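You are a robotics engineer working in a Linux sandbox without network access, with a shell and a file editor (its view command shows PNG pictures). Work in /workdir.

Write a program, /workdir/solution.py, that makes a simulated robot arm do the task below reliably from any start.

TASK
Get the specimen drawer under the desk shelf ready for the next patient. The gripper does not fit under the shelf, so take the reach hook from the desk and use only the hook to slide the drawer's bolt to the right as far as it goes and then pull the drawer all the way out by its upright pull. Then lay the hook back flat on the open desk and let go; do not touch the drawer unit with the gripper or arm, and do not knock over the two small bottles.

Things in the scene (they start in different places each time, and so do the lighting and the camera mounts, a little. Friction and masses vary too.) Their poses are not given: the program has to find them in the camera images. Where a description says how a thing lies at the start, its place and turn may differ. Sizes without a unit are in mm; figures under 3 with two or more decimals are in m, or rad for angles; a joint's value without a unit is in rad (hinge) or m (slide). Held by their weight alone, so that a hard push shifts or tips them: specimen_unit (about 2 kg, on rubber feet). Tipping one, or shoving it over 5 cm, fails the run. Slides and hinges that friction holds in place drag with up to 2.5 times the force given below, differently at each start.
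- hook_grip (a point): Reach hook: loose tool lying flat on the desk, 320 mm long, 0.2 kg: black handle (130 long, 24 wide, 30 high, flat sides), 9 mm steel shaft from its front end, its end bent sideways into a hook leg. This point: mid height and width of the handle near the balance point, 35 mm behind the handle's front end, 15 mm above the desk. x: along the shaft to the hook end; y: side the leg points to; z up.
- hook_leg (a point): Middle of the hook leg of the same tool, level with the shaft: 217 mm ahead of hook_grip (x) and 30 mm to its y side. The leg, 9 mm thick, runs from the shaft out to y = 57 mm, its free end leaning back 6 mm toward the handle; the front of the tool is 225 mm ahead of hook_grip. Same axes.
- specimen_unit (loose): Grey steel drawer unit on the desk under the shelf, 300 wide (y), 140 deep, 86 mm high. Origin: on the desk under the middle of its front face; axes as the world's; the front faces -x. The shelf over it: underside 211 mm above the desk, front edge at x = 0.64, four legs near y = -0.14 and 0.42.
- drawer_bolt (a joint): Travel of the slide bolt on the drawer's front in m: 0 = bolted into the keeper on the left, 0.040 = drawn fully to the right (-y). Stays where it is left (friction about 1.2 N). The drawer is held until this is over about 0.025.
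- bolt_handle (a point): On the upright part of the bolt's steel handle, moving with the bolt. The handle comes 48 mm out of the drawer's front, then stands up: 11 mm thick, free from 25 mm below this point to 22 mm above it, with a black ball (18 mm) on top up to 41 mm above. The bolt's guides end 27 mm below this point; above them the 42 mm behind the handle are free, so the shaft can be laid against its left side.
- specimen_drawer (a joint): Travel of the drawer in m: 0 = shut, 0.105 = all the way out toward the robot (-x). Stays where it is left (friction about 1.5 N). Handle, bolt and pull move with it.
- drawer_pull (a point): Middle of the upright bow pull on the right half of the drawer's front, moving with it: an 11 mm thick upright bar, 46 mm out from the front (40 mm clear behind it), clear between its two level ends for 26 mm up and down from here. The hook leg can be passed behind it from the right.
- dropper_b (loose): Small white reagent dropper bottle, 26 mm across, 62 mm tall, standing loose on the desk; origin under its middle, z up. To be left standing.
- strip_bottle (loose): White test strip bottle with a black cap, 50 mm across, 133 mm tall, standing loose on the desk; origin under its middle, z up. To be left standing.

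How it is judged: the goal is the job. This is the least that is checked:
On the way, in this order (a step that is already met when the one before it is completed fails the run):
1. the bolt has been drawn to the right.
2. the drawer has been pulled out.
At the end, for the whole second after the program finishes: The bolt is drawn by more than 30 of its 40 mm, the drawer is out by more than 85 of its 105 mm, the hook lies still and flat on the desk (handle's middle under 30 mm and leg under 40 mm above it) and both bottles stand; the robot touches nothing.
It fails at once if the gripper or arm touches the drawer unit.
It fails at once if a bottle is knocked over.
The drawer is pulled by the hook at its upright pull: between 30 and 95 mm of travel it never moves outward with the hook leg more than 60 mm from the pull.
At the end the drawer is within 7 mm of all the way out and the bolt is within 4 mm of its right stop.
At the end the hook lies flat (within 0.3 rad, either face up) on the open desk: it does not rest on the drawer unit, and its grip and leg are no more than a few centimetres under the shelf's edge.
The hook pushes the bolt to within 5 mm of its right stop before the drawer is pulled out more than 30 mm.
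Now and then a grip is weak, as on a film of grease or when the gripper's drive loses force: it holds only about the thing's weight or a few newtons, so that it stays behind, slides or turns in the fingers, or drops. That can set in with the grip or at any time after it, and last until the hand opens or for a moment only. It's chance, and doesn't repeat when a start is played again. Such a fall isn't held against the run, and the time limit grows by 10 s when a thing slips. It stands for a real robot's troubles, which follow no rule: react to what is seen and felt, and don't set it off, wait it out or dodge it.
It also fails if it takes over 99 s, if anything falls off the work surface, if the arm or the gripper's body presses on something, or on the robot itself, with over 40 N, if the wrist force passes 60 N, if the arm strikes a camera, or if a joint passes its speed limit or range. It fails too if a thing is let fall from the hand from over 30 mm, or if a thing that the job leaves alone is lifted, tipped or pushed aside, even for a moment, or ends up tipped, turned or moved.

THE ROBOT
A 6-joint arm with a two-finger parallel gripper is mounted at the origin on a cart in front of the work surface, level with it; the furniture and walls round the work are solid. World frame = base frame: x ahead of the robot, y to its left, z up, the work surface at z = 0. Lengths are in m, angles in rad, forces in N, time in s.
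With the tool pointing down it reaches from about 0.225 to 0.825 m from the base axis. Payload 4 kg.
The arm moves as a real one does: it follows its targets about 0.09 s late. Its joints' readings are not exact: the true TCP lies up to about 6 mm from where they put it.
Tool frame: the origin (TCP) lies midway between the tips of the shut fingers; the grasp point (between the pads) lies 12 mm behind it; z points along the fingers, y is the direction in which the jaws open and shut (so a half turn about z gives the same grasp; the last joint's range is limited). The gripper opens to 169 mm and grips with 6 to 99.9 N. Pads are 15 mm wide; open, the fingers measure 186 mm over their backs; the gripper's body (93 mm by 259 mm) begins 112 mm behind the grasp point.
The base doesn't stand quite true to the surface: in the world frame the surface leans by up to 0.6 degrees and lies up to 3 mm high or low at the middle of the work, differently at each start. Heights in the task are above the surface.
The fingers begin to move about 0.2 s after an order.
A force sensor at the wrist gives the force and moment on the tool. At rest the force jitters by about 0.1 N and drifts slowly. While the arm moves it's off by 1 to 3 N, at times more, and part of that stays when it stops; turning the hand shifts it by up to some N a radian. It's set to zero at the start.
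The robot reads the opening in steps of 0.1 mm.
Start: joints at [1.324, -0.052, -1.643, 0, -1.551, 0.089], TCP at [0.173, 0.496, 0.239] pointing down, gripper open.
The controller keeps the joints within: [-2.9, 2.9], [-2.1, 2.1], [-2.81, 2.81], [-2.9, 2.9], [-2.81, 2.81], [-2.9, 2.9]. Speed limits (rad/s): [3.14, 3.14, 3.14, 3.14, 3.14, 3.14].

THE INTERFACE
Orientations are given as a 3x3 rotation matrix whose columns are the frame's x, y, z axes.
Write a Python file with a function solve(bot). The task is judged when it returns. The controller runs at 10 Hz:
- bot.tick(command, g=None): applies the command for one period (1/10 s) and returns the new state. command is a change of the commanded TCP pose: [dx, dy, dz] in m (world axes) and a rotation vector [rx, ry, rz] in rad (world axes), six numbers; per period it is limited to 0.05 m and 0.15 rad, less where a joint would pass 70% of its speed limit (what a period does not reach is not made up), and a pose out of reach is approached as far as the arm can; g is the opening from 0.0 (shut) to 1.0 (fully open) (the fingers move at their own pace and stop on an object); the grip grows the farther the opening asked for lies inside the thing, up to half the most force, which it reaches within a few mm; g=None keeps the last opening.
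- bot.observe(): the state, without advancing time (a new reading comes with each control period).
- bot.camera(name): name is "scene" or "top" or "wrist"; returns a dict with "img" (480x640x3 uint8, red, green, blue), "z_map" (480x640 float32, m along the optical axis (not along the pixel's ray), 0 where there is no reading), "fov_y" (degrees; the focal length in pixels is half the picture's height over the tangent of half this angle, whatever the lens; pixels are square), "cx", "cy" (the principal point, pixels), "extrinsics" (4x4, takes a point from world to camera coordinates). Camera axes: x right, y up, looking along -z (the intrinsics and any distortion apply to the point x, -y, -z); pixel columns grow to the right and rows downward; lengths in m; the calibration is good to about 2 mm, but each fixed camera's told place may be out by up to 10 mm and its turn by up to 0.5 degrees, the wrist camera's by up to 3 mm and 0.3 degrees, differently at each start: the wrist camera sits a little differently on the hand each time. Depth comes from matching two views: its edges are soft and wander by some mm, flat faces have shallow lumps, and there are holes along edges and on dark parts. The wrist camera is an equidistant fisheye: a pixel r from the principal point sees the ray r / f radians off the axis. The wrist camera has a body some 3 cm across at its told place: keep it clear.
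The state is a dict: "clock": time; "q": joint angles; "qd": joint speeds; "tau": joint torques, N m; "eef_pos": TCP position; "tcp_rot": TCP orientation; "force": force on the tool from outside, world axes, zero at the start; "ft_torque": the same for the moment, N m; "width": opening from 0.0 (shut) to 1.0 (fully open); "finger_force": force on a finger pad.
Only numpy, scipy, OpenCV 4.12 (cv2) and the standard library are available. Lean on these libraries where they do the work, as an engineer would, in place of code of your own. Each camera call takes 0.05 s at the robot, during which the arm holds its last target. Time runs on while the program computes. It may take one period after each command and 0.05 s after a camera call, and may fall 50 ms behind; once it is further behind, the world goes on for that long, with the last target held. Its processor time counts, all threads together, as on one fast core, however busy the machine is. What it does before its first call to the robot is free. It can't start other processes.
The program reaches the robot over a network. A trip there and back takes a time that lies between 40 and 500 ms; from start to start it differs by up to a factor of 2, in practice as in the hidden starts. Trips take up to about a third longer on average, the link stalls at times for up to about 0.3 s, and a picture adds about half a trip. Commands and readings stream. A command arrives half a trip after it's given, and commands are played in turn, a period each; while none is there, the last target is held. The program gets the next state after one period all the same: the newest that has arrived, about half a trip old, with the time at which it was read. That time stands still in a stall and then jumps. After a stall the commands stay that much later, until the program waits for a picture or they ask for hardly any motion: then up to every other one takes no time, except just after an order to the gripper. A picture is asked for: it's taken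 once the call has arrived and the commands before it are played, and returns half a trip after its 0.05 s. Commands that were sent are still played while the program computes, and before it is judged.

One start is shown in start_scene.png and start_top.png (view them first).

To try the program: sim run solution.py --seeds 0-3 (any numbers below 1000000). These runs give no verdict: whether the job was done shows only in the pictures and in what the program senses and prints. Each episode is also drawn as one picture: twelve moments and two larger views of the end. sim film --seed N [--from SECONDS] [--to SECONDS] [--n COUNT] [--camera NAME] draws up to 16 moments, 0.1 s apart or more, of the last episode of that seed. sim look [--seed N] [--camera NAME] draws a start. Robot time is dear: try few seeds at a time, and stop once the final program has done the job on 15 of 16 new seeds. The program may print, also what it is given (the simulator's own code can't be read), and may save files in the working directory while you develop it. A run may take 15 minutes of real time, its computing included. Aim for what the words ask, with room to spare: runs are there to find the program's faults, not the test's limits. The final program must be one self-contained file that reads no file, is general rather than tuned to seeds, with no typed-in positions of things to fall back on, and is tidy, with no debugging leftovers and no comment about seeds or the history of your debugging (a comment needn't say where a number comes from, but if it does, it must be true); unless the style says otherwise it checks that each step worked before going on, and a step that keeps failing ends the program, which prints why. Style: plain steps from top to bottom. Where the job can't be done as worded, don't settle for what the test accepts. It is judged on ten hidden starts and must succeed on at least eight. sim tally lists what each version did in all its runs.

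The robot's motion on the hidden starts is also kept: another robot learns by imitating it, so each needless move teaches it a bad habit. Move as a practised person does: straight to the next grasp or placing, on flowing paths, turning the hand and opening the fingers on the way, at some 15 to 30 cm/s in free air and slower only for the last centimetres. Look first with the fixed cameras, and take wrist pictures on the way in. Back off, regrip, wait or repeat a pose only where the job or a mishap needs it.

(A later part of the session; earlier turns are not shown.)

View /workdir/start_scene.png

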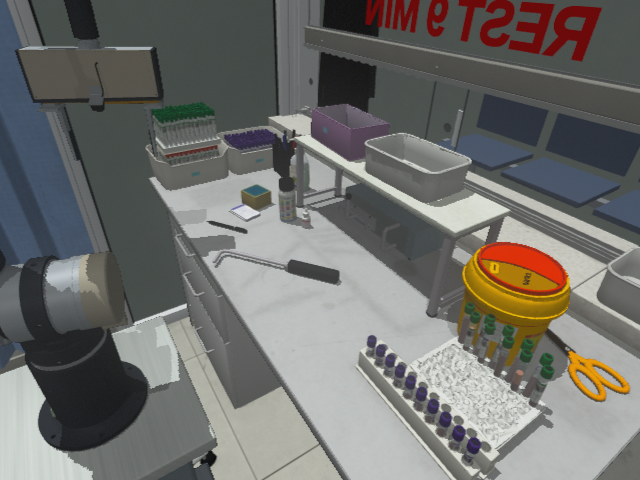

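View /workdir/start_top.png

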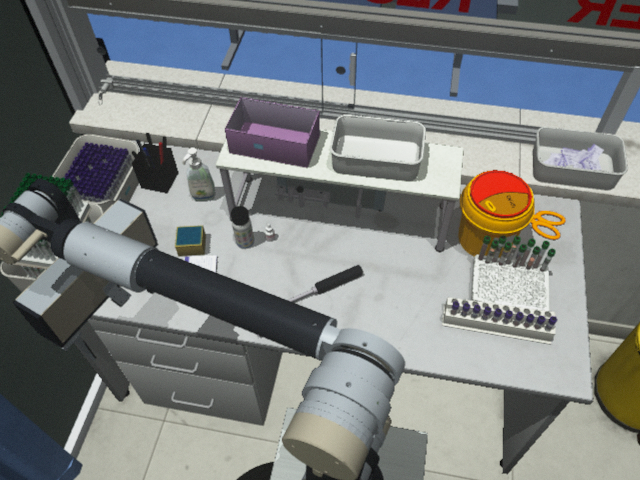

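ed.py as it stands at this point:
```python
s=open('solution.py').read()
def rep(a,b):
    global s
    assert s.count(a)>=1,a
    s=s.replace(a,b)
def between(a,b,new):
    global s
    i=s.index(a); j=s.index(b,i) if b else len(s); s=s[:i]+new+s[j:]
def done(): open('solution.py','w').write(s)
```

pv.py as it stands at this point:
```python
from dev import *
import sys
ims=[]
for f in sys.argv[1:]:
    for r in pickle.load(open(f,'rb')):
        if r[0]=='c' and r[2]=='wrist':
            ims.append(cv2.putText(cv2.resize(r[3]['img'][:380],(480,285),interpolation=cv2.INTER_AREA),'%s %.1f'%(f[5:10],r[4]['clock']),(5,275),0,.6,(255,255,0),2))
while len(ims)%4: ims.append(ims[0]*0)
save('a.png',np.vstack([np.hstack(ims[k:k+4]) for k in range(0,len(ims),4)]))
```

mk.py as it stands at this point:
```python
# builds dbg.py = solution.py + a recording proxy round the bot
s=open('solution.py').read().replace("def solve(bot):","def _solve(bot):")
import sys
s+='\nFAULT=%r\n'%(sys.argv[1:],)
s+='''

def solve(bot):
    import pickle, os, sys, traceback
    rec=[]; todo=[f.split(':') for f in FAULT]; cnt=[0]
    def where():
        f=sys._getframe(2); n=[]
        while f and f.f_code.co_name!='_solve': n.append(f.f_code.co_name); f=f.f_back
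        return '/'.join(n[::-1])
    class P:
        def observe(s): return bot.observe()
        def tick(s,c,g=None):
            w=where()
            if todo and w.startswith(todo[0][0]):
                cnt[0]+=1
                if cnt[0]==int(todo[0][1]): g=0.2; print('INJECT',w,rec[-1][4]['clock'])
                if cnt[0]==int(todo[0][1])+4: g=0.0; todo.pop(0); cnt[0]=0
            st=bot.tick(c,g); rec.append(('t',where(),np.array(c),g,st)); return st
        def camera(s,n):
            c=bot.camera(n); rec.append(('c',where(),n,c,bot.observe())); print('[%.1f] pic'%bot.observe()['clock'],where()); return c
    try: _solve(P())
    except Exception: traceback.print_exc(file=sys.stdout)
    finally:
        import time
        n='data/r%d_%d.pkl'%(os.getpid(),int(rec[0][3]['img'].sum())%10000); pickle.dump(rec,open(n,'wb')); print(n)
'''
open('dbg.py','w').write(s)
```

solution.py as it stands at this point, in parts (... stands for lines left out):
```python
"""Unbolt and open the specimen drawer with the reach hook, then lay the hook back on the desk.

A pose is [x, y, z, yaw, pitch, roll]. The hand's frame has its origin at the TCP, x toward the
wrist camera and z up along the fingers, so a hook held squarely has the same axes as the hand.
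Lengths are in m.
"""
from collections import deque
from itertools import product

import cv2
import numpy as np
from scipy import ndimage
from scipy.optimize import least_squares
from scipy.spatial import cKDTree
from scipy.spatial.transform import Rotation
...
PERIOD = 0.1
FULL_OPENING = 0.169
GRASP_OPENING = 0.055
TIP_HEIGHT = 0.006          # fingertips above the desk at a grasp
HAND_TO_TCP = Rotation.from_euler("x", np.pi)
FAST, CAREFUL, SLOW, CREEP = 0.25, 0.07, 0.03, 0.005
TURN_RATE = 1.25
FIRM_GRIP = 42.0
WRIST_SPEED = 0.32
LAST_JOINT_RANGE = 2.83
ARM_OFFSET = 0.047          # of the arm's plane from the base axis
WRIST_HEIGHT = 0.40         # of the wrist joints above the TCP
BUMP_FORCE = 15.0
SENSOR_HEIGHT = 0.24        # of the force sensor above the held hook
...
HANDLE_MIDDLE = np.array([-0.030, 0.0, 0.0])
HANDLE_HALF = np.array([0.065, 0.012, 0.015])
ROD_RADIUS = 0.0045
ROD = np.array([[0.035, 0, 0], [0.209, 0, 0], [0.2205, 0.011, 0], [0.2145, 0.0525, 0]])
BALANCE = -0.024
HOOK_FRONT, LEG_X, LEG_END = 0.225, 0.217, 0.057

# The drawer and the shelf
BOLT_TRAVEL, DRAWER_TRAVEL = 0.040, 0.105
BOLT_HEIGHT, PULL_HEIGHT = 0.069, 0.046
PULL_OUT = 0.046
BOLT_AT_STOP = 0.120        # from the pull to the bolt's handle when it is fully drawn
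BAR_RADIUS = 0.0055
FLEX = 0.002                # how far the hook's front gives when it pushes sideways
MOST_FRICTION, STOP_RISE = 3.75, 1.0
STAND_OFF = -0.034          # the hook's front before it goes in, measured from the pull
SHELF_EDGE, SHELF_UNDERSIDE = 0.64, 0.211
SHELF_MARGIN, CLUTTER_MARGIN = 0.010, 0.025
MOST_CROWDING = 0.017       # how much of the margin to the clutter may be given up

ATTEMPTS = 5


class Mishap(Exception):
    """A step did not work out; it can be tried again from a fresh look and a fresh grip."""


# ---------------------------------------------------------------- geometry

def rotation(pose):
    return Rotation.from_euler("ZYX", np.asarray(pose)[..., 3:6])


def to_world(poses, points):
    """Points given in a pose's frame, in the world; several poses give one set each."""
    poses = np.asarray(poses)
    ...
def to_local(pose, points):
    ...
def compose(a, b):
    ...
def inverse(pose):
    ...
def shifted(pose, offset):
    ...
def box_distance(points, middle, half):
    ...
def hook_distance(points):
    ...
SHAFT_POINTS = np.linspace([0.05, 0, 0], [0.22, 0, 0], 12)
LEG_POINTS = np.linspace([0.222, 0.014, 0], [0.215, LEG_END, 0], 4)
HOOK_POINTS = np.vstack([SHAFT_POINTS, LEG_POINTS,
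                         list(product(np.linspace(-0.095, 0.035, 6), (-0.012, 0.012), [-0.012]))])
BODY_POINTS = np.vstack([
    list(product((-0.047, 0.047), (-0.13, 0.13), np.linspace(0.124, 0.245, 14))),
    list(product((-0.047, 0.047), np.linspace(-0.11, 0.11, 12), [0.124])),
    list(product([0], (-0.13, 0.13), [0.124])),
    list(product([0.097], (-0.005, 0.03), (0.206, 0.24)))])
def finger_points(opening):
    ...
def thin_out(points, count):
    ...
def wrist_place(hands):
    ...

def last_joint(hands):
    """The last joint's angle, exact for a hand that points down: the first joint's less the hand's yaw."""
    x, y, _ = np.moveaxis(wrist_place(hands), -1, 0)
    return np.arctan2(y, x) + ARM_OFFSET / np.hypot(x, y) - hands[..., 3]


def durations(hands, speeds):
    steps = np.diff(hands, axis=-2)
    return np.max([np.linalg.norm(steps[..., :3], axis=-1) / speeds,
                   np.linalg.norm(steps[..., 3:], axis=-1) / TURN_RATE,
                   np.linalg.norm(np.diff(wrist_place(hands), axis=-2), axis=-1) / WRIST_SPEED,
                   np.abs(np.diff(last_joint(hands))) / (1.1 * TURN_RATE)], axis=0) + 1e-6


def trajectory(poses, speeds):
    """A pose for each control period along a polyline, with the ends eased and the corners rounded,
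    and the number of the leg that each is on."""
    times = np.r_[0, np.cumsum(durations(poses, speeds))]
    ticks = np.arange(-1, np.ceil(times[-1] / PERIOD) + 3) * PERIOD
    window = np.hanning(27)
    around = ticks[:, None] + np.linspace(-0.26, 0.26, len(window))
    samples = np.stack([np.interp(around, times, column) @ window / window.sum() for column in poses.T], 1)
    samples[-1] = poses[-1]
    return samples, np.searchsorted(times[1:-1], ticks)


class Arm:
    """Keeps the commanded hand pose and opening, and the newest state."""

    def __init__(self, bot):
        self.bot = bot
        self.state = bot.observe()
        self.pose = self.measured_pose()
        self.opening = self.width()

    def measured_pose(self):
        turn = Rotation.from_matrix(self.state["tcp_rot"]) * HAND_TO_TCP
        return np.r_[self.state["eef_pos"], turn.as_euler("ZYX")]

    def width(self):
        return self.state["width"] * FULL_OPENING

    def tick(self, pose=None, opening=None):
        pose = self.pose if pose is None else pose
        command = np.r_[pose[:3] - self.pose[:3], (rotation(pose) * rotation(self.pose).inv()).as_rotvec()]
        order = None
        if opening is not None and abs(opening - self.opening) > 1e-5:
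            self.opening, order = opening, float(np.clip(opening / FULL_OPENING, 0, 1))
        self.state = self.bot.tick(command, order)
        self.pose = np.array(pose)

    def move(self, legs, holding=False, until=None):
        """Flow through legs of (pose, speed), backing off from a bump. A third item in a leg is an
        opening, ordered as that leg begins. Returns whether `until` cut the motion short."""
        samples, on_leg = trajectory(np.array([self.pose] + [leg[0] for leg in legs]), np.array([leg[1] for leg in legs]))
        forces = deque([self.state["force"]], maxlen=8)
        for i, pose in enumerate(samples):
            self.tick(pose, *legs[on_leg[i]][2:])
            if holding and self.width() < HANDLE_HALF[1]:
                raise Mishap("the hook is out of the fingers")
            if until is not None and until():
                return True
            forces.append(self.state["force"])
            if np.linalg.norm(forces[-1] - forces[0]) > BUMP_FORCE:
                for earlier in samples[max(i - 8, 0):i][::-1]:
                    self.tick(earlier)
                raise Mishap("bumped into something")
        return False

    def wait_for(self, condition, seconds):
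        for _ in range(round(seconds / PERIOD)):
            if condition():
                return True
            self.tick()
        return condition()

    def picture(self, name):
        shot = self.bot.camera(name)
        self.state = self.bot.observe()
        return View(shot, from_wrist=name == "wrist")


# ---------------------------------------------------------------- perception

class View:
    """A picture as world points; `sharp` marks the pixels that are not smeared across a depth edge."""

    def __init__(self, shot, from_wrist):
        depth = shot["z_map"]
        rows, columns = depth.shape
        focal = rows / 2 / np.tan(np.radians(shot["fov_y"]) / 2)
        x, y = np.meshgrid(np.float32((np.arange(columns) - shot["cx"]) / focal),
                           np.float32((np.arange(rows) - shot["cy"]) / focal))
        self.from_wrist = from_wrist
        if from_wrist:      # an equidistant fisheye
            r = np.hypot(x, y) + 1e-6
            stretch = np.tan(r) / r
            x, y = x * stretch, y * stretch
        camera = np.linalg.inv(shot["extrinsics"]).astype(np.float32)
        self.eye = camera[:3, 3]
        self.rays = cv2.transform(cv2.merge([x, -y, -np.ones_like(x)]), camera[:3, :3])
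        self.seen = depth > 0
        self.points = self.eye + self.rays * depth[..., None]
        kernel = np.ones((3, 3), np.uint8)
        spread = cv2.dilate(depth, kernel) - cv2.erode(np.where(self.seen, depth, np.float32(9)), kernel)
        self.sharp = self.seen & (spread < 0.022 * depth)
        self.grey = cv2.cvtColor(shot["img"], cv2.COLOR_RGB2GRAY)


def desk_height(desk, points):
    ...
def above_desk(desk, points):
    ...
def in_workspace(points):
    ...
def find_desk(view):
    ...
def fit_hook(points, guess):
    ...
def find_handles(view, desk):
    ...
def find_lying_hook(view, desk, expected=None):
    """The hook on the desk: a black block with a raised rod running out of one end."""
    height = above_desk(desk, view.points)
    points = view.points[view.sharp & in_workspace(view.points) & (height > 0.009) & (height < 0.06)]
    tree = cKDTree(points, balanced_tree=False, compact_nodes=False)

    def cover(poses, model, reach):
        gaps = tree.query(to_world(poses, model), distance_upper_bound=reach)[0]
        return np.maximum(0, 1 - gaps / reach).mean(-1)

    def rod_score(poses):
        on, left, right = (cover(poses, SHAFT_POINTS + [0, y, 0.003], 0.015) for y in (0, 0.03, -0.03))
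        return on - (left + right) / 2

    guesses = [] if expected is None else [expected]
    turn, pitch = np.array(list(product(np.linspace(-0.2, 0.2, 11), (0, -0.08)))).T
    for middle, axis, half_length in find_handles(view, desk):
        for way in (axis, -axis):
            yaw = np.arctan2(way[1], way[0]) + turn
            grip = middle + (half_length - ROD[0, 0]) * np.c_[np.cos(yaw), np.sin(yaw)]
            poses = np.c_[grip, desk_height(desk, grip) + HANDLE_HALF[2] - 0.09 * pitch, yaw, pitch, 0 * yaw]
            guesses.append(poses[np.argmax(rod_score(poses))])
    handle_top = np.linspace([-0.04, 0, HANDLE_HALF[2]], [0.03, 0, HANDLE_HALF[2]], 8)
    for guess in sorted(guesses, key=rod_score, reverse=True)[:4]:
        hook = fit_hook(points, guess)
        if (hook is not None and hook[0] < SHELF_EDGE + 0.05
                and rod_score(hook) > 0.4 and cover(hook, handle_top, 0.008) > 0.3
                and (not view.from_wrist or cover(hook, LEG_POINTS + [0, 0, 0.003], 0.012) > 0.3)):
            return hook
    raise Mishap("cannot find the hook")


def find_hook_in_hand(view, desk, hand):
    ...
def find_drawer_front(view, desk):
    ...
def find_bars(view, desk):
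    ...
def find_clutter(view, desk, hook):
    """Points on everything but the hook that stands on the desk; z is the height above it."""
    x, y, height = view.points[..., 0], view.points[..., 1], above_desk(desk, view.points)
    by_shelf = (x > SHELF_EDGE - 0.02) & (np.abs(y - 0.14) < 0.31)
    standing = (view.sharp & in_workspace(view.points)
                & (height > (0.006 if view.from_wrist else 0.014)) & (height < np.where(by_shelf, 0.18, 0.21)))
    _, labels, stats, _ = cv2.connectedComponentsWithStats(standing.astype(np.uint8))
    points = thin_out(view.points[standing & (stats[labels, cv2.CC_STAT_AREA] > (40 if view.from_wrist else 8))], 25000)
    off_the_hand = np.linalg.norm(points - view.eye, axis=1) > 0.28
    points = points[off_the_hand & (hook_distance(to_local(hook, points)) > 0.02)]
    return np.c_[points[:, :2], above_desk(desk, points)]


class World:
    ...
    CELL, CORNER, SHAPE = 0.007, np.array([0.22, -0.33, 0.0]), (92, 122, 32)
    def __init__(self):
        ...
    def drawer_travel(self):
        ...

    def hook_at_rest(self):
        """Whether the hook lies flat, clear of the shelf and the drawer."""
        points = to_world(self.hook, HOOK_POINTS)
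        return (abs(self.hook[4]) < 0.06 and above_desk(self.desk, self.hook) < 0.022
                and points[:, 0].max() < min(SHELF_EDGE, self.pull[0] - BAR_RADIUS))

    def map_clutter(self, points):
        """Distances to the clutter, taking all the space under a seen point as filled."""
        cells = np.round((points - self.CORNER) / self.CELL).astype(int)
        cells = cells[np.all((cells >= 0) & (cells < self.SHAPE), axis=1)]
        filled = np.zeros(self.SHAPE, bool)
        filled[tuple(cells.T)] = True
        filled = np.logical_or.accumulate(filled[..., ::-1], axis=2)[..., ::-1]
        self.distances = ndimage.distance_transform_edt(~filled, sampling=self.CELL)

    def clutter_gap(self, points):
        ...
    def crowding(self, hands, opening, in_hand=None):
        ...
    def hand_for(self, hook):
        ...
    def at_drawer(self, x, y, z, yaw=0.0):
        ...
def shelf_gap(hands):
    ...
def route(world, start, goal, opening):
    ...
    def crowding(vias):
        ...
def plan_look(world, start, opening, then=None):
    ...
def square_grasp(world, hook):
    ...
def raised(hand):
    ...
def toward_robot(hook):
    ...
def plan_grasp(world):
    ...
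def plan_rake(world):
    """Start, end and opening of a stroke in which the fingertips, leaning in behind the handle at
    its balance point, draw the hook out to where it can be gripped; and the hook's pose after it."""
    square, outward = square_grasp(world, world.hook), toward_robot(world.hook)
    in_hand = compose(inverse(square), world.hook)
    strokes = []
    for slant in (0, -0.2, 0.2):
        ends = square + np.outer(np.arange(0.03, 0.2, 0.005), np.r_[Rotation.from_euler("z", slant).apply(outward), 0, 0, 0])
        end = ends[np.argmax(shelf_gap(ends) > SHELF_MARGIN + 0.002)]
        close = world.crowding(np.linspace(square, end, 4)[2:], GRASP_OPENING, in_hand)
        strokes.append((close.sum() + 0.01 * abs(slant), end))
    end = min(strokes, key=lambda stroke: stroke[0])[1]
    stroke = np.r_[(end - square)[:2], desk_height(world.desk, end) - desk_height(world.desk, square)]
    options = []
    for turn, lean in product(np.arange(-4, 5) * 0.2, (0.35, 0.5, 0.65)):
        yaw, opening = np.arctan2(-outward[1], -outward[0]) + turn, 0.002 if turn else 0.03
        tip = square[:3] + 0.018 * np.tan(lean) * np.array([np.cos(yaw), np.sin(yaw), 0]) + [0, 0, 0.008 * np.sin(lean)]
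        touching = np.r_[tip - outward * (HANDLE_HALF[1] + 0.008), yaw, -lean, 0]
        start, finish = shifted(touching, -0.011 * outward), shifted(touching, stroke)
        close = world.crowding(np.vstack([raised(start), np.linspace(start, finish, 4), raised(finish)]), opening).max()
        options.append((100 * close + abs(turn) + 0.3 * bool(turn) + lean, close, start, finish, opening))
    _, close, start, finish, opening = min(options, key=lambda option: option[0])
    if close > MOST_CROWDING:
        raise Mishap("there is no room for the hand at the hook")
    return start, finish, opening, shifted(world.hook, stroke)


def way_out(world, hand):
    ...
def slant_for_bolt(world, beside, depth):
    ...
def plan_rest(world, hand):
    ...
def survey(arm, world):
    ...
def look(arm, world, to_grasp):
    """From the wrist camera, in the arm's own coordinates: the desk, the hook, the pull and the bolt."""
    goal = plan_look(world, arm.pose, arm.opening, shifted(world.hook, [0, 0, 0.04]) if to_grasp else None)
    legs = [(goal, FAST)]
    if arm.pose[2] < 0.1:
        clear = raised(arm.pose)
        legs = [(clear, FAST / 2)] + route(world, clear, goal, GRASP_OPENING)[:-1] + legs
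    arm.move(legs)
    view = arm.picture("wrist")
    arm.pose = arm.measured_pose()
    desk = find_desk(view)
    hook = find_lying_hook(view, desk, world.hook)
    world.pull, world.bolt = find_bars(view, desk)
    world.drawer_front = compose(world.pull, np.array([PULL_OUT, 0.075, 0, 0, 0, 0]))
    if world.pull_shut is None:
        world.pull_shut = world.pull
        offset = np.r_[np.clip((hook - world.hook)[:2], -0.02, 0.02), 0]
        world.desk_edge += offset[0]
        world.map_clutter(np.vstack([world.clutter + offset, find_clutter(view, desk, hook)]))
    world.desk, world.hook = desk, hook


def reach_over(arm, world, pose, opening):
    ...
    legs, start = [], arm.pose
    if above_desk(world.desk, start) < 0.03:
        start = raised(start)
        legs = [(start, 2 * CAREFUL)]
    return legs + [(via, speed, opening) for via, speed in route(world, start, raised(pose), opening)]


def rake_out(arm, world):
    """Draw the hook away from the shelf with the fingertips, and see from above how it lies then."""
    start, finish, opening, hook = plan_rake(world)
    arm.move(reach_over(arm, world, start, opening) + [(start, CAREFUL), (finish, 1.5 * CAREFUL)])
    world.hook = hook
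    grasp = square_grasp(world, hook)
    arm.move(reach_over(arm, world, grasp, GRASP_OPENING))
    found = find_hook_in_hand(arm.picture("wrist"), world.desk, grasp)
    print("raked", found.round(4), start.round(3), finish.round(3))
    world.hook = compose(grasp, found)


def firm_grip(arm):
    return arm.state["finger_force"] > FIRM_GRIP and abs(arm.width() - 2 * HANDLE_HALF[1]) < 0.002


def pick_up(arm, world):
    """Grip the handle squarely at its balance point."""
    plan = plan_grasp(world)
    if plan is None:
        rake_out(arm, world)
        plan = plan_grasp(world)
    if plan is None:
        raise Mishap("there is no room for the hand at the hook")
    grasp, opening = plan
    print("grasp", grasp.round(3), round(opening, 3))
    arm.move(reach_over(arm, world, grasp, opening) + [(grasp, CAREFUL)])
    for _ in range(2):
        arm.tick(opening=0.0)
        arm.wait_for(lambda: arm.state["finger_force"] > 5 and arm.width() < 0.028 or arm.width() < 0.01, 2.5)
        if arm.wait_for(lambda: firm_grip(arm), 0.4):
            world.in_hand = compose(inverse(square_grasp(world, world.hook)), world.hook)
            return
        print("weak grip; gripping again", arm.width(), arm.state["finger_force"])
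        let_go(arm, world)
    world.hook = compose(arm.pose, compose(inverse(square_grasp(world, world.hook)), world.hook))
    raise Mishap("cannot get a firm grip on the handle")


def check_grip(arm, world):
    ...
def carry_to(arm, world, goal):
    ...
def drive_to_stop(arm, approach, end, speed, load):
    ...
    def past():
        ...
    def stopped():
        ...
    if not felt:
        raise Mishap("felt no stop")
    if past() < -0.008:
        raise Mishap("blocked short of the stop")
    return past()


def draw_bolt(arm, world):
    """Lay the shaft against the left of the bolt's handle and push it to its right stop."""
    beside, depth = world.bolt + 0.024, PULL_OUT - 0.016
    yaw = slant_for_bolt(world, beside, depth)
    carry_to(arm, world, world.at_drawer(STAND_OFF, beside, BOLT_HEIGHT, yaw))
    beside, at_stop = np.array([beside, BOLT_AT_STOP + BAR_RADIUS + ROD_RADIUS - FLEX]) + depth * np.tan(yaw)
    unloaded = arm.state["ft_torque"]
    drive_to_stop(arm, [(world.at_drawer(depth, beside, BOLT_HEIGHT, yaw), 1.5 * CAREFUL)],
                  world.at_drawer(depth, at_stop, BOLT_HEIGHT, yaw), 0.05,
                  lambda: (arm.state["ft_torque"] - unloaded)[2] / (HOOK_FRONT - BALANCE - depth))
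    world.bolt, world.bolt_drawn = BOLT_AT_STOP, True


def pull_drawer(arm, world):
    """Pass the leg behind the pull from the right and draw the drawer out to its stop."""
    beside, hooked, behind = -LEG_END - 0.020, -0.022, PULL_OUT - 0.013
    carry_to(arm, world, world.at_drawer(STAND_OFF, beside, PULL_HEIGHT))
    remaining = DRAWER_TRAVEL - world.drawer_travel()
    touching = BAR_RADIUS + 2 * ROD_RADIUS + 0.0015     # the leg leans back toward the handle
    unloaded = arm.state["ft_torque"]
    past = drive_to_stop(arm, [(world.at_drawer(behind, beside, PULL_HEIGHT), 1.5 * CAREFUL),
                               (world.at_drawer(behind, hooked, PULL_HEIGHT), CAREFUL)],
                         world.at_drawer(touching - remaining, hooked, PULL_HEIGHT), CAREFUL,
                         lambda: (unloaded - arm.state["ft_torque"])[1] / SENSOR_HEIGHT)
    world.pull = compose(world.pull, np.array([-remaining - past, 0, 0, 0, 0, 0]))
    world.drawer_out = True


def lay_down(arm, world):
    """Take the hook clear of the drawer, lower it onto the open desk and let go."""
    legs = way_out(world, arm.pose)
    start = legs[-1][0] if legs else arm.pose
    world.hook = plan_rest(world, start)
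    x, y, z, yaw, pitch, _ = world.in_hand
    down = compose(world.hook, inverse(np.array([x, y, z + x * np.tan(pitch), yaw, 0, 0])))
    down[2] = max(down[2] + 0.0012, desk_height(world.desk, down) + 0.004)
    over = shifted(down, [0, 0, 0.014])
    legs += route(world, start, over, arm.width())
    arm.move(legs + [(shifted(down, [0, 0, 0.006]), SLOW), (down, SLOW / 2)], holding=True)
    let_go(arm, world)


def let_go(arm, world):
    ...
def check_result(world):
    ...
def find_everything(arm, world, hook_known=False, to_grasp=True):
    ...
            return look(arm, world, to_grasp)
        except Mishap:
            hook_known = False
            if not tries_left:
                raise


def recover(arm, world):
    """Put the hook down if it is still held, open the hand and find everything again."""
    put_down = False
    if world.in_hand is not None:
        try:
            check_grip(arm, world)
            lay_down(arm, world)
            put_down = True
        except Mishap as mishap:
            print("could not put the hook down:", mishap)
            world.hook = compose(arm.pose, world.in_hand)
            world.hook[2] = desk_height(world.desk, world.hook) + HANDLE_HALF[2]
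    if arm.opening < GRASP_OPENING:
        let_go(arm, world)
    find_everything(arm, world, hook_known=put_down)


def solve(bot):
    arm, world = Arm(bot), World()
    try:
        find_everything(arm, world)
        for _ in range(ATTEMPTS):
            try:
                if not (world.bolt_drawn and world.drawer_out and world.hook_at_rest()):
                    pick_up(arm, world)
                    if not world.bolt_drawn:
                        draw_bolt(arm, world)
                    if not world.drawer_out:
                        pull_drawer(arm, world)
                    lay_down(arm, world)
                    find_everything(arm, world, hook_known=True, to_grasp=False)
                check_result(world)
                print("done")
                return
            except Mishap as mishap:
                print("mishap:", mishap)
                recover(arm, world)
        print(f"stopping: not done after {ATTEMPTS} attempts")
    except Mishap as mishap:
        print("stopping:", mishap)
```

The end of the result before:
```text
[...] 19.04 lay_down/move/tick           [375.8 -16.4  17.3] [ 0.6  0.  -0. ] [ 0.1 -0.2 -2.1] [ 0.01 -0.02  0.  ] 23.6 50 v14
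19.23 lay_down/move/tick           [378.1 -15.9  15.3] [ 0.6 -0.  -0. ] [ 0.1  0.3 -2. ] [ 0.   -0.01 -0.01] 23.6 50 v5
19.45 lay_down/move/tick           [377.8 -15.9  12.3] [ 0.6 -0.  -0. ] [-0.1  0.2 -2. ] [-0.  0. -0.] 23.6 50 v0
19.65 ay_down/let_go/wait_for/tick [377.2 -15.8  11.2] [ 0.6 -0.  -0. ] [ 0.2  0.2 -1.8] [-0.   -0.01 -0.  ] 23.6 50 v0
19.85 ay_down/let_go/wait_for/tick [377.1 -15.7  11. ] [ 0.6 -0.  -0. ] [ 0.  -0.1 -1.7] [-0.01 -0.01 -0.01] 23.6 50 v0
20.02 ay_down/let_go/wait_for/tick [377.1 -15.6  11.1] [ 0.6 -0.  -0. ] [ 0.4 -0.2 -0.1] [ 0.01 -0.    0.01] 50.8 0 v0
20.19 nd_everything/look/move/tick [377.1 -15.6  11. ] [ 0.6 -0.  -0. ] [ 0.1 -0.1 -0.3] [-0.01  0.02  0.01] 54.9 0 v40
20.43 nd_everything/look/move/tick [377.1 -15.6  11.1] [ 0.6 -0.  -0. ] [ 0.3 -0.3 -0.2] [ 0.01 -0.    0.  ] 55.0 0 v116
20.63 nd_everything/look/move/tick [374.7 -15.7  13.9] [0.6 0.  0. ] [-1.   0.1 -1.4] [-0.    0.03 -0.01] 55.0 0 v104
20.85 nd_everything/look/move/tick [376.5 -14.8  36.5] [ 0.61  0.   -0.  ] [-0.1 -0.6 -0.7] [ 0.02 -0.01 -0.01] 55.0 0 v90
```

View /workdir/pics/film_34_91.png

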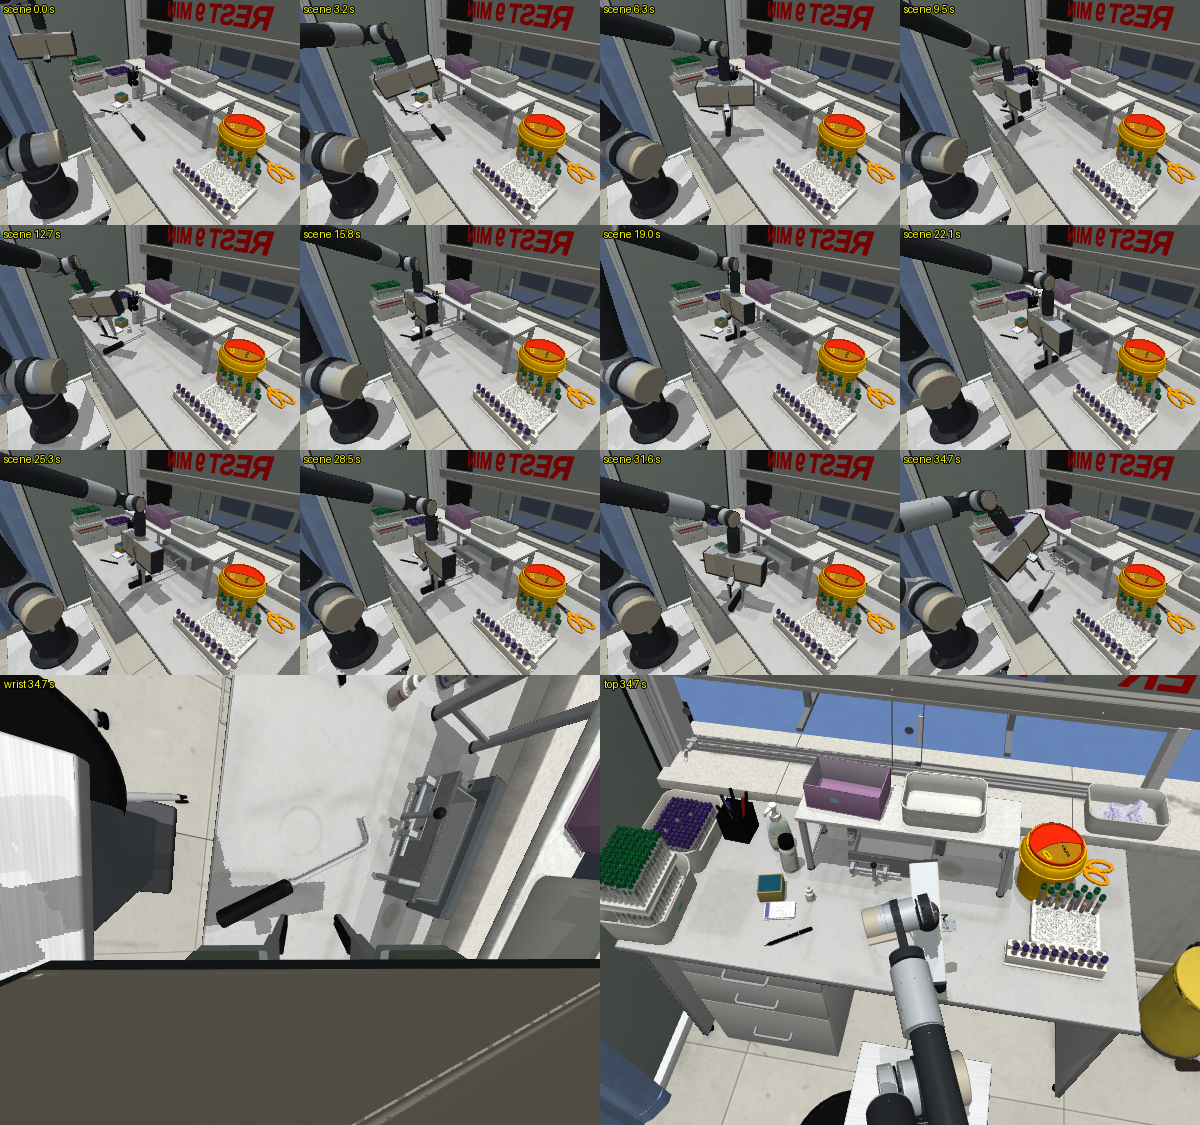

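```bash
cd /workdir; python3 - <<'E'
from ed import *
import re, ed
rep('''fresh grip."""
''','''fresh grip."""


class Slip(Mishap):
    """The grip gave way in free air; a fresh grip is all that is needed."""
''')
between("def durations","def trajectory",'''def durations(hands, speeds):
    """The time for each leg between poses. A tilted hand works the last joint harder as it turns."""
    steps, tilt = np.diff(hands, axis=-2), np.linalg.norm(hands[..., 4:], axis=-1)
    last_joint_rate = 1.1 * TURN_RATE / (1 + 0.6 * np.maximum(tilt[..., 1:], tilt[..., :-1]))
    return np.max([np.linalg.norm(steps[..., :3], axis=-1) / speeds,
                   np.linalg.norm(steps[..., 3:], axis=-1) / TURN_RATE,
                   np.linalg.norm(np.diff(wrist_place(hands), axis=-2), axis=-1) / WRIST_SPEED,
                   np.abs(np.diff(last_joint(hands))) / last_joint_rate], axis=0) + 1e-6


''')
between("    def picture(self","# -----",'''    def picture(self, name):
        """Take a picture, and note any commanded motion that the arm did not make."""
        shot = self.bot.camera(name)
        self.state = self.bot.observe()
        self.view = View(shot, name == "wrist", self.measured_pose())
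        error = self.view.hand - self.pose
        if np.linalg.norm(error[:3]) > 0.004 or np.linalg.norm(error[3:]) > 0.015:
            self.pose = self.view.hand
        return self.view


''')
rep("        self.opening = self.width()\n","        self.opening = self.width()\n        self.view = None\n")
rep('"""Keeps the commanded hand pose and opening, and the newest state."""','"""Keeps the commanded hand pose and opening, and the newest state and picture."""')
rep("    def tick(self",'''    def holds_something(self):
        return HANDLE_HALF[1] < self.width() < 0.04

    def tick(self''')
rep("if holding and self.width() < HANDLE_HALF[1]:","if holding and not self.holds_something():")
rep("shot, from_wrist):","shot, from_wrist, hand):"); rep("self.from_wrist = from_wrist","self.from_wrist, self.hand = from_wrist, hand")
rep('''    off_the_hand = np.linalg.norm(points - view.eye, axis=1) > 0.28
''','''    off_the_hand = box_distance(to_local(view.hand, points), [0, 0, 0.1], [0.05, 0.13, 0.1]) > 0.025
''')
rep('raise Mishap("cannot find the hook")','raise Mishap("cannot see the hook lying flat with its leg to the left")')
rep('''    def map_clutter(self, points):
        """Distances to the clutter, taking all the space under a seen point as filled."""
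        cells = np.round((points - self.CORNER)''','''    def follow_leg(self, hand):
        """If the hook's leg is behind the pull, the drawer has come out with it."""
        x, y, _ = to_local(self.pull, to_world(compose(hand, self.in_hand), [HOOK_FRONT, 0, 0]))
        if -LEG_END < y < 0 and x < LEG_ON_PULL:
            self.pull = compose(self.pull, np.array([x - LEG_ON_PULL, 0, 0, 0, 0, 0]))

    def add_clutter(self, points):
        """Map the distance to the clutter, taking all the space under a seen point as filled."""
        self.clutter = np.vstack([self.clutter, points])
        cells = np.round((self.clutter - self.CORNER)''')
rep("        world.map_clutter(np.vstack([world.clutter + offset, find_clutter(view, desk, hook)]))","        world.clutter += offset\n        world.add_clutter(find_clutter(view, desk, hook))")
rep("    arm.pose = arm.measured_pose()\n    desk","    arm.pose = view.hand\n    desk")
rep("    world.desk, world.hook = desk, hook\n","""    world.desk, world.hook = desk, hook
    world.bolt_drawn |= world.bolt <= BOLT_AT_STOP
    world.drawer_out |= world.drawer_travel() >= DRAWER_TRAVEL
""")
rep("FLEX = 0.002 ","LEG_ON_PULL = 0.016         # from the pull to the hook's front when the leg bears on it\nFLEX = 0.001 ")
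rep("MOST_FRICTION, STOP_RISE = 3.75, 1.0","MOST_FRICTION, STOP_RISE = 3.75, 0.8")
rep("shifted(touching, stroke)\n","shifted(touching, stroke + [0, 0, 0.002])\n")
between("def rake_out","def firm_grip",'''def rake_out(arm, world):
    """Draw the hook away from the shelf with the fingertips, and see from above how it lies then."""
    start, finish, opening, world.hook = plan_rake(world)
    arm.move(reach_over(arm, world, start, opening) + [(start, CAREFUL), (finish, 1.5 * CAREFUL)])
    grasp = square_grasp(world, world.hook)
    arm.move(reach_over(arm, world, grasp, GRASP_OPENING))
    world.hook = compose(grasp, find_hook_in_hand(arm.picture("wrist"), world.desk, grasp))


''')
between("    print(\"grasp\"","def draw_bolt",'''    astride = np.all(np.abs(compose(inverse(arm.pose), grasp)[:4]) < [0.08, 0.01, 0.025, 0.3]) and opening <= arm.opening
    arm.move(([] if astride else reach_over(arm, world, grasp, opening)) + [(grasp, CAREFUL)])
    in_hand = compose(inverse(square_grasp(world, world.hook)), world.hook)
    world.hook = compose(grasp, in_hand)
    for _ in range(2):
        arm.tick(opening=0.0)
        arm.wait_for(lambda: arm.state["finger_force"] > 5 and arm.width() < 0.028 or arm.width() < 0.01, 2.5)
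        if arm.wait_for(lambda: firm_grip(arm), 0.4):
            world.in_hand = in_hand
            return
        print("the grip is not firm; opening the hand")
        let_go(arm, world)
    raise Mishap("cannot get a firm grip on the handle")


def measure_grip(arm, world):
    """Measure how the hook sits in the hand; return how far its front has moved since last known."""
    view = arm.picture("wrist")
    if not arm.holds_something():
        raise Mishap("the hook is out of the fingers")
    before, world.in_hand = world.in_hand, find_hook_in_hand(view, world.desk, view.hand)
    return np.linalg.norm(to_world(world.in_hand, [HOOK_FRONT, 0, 0]) - to_world(before, [HOOK_FRONT, 0, 0]))


def carry_to(arm, world, goal):
    """Carry the hook to a pose in front of the drawer and check that it is still held as it was."""
    legs, start = [], arm.pose
    if above_desk(world.desk, start) < 0.025:
        start = shifted(start, [0, 0, 0.018])
        legs = [(start, 1.5 * CAREFUL)]
    legs += way_out(world, start)
    legs += route(world, legs[-1][0] if legs else start, goal, arm.width())
    arm.move(legs, holding=True)
    if measure_grip(arm, world) > 0.012:
        raise Slip("the hook has slipped in the fingers")
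    if not firm_grip(arm):
        raise Slip("the grip has gone weak")


def drive_to_stop(arm, approach, end, speed, load):
    """After the approach, drive a slide straight to its stop, which is expected with the hand at `end`.

    `load` gives the force against the slide. The stop is felt as a lasting rise above its friction.
    """
    along = (end - approach[-1][0])[:3]
    length = np.linalg.norm(along)
    along /= length
    width, friction, excess = arm.width(), [], {}

    def past_end():
        return (arm.state["eef_pos"] - end[:3]) @ along

    def stopped():
        if arm.width() > width + 0.0008 or arm.state["finger_force"] < FIRM_GRIP / 2:
            raise Mishap("the grip gave way under the load")
        on_line = np.linalg.norm(np.cross(arm.state["eef_pos"] - end[:3], along)) < 0.005
        limit = MOST_FRICTION + 2 * STOP_RISE
        if past_end() > -STOP_WINDOW:
            limit = (np.median(friction) if len(friction) > 1 else MOST_FRICTION) + STOP_RISE
        elif on_line and past_end() > -0.025 and load() > 0.6:
            friction.append(load())
        excess[arm.state["clock"]] = load() - limit
        return len(excess) > 1 and min(list(excess.values())[-2:]) > 0

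    legs = approach + [(shifted(end, -along * min(0.005, length / 2)), speed), (shifted(end, along * 0.012), CREEP)]
    if not arm.move(legs, holding=True, until=stopped):
        raise Mishap("felt no stop")
    if past_end() < -STOP_WINDOW:
        raise Mishap("blocked short of the stop")


''')
rep("STAND_OFF = -0.034","STOP_WINDOW = 0.008         # how much sooner than expected a stop may come\nSTAND_OFF = -0.034")
between("    remaining = DRAWER_TRAVEL","def lay_down",'''    at_stop = LEG_ON_PULL - (DRAWER_TRAVEL - world.drawer_travel())
    unloaded = arm.state["ft_torque"]
    drive_to_stop(arm, [(world.at_drawer(behind, beside, PULL_HEIGHT), 1.5 * CAREFUL),
                        (world.at_drawer(behind, hooked, PULL_HEIGHT), CAREFUL)],
                  world.at_drawer(at_stop, hooked, PULL_HEIGHT), CAREFUL,
                  lambda: (unloaded - arm.state["ft_torque"])[1] / SENSOR_HEIGHT)
    world.follow_leg(arm.pose)
    world.drawer_out = True


''')
between("def recover","def solve",'''def recover(arm, world, mishap):
    """Put the hook down if it is still held, open the hand, and look again unless it only slipped."""
    put_down = False
    for _ in range(2):
        if world.in_hand is not None and arm.holds_something():
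            if not isinstance(mishap, Slip):
                with suppress(Mishap):      # the last measurement has to do if the picture shows nothing
                    measure_grip(arm, world)
            if world.bolt_drawn and not world.drawer_out:
                world.follow_leg(arm.pose)
            world.add_clutter(find_clutter(arm.view, world.desk, compose(arm.view.hand, world.in_hand)))
            try:
                lay_down(arm, world)
                put_down = True
            except Mishap as another:
                print("while putting the hook down:", another)
                mishap = another
    if world.in_hand is not None:
        world.hook = compose(arm.pose, world.in_hand)
        world.hook[2] = desk_height(world.desk, world.hook) + HANDLE_HALF[2]
    if arm.opening < GRASP_OPENING:
        let_go(arm, world)
    if not (put_down and isinstance(mishap, Slip)):
        find_everything(arm, world, hook_known=put_down)


''')
rep("recover(arm, world)\n        print","recover(arm, world, mishap)\n        print")
rep("from itertools","from contextlib import suppress\nfrom itertools")
done()
s=open('mk.py').read()
s=s.replace("    try: _solve(P())","""    mg=globals()['measure_grip']
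    def mg2(arm,world):
        r=mg(arm,world); print('   in hand',world.in_hand.round(4),round(r,4),round(arm.state['finger_force'])); return r
    globals()['measure_grip']=mg2
    try:
        _solve(P()); P().camera('scene')""")
s=s.replace("while f and f.f_code.co_name!='_solve'","while f and f.f_code.co_name not in ('_solve','solve')")
s=s.replace("print('[%.1f] pic'%bot.observe()['clock'],where()); ","")
s=s.replace("if cnt[0]==int(todo[0][1]): g=0.2;","if cnt[0]==int(todo[0][1]): g=float(todo[0][2]);").replace("int(todo[0][1])+4","int(todo[0][1])+int(todo[0][3])")
s=s.replace("            st=bot.tick(c,g);","            if todo and cnt[0]>=int(todo[0][1]) and not w.startswith(todo[0][0]): todo.pop(0); cnt[0]=0\n            st=bot.tick(c,g);")
open('mk.py','w').write(s)
E
cat solution.py | sed -n '/^def look/,/^def reach_over/p'; mv data/r* old/;  python3 mk.py draw_bolt/carry:8:0.139:40 pull_drawer/drive:26:0.139:40; sim run dbg.py --seeds 7; python3 pv.py data/r*
```

View /workdir/a.png

```text
def look(arm, world, to_grasp):
    """From the wrist camera, in the arm's own coordinates: the desk, the hook, the pull and the bolt."""
    goal = plan_look(world, arm.pose, arm.opening, shifted(world.hook, [0, 0, 0.04]) if to_grasp else None)
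    legs = [(goal, FAST)]
    if arm.pose[2] < 0.1:
        clear = raised(arm.pose)
        legs = [(clear, FAST / 2)] + route(world, clear, goal, GRASP_OPENING)[:-1] + legs
    arm.move(legs)
    view = arm.picture("wrist")
    arm.pose = view.hand
    desk = find_desk(view)
    hook = find_lying_hook(view, desk, world.hook)
    world.pull, world.bolt = find_bars(view, desk)
    world.drawer_front = compose(world.pull, np.array([PULL_OUT, 0.075, 0, 0, 0, 0]))
    if world.pull_shut is None:
        world.pull_shut = world.pull
        offset = np.r_[np.clip((hook - world.hook)[:2], -0.02, 0.02), 0]
        world.desk_edge += offset[0]
        world.clutter += offset
        world.add_clutter(find_clutter(view, desk, hook))
    world.desk, world.hook = desk, hook
    world.bolt_drawn |= world.bolt <= BOLT_AT_STOP
    world.drawer_out |= world.drawer_travel() >= DRAWER_TRAVEL


def reach_over(arm, world, pose, opening):
seed 7: ran (51.88 s, 0.77 s of it while the program computed)
  peaks (forces smoothed over 0.04 s; joint_speed as a share of its limit): {'wrist_N': 7.27, 'joint_speed': 0.45}
  printed:
    INJECT draw_bolt/carry_to/move/tick 6.8
       in hand [ 0.0233 -0.      0.0085  0.0173  0.0004 -0.    ] 0.004 17
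    mishap: the grip has gone weak
       in hand [ 0.0239  0.0003  0.0101 -0.0085  0.001   0.0002] 0.0018 50
       in hand [ 0.0232 -0.0004  0.0105  0.0089  0.0049  0.    ] 0.0033 50
    INJECT pull_drawer/drive_to_stop/move/tick 22.3583
    mishap: the grip gave way under the load
       in hand [ 0.0287  0.0008  0.0103  0.0083 -0.0018 -0.    ] 0.0058 18
    mishap: the hook is out of the fingers
       in hand [ 0.0244  0.0015  0.0094  0.0094 -0.0007  0.    ] 0.0037 50
    seen: bolt drawn 39 mm, drawer out 109 mm
    done
    data/r3406_1223.pkl
seed 7 drawn, picture: /workdir/pics/film_35_7.png
1 run
```

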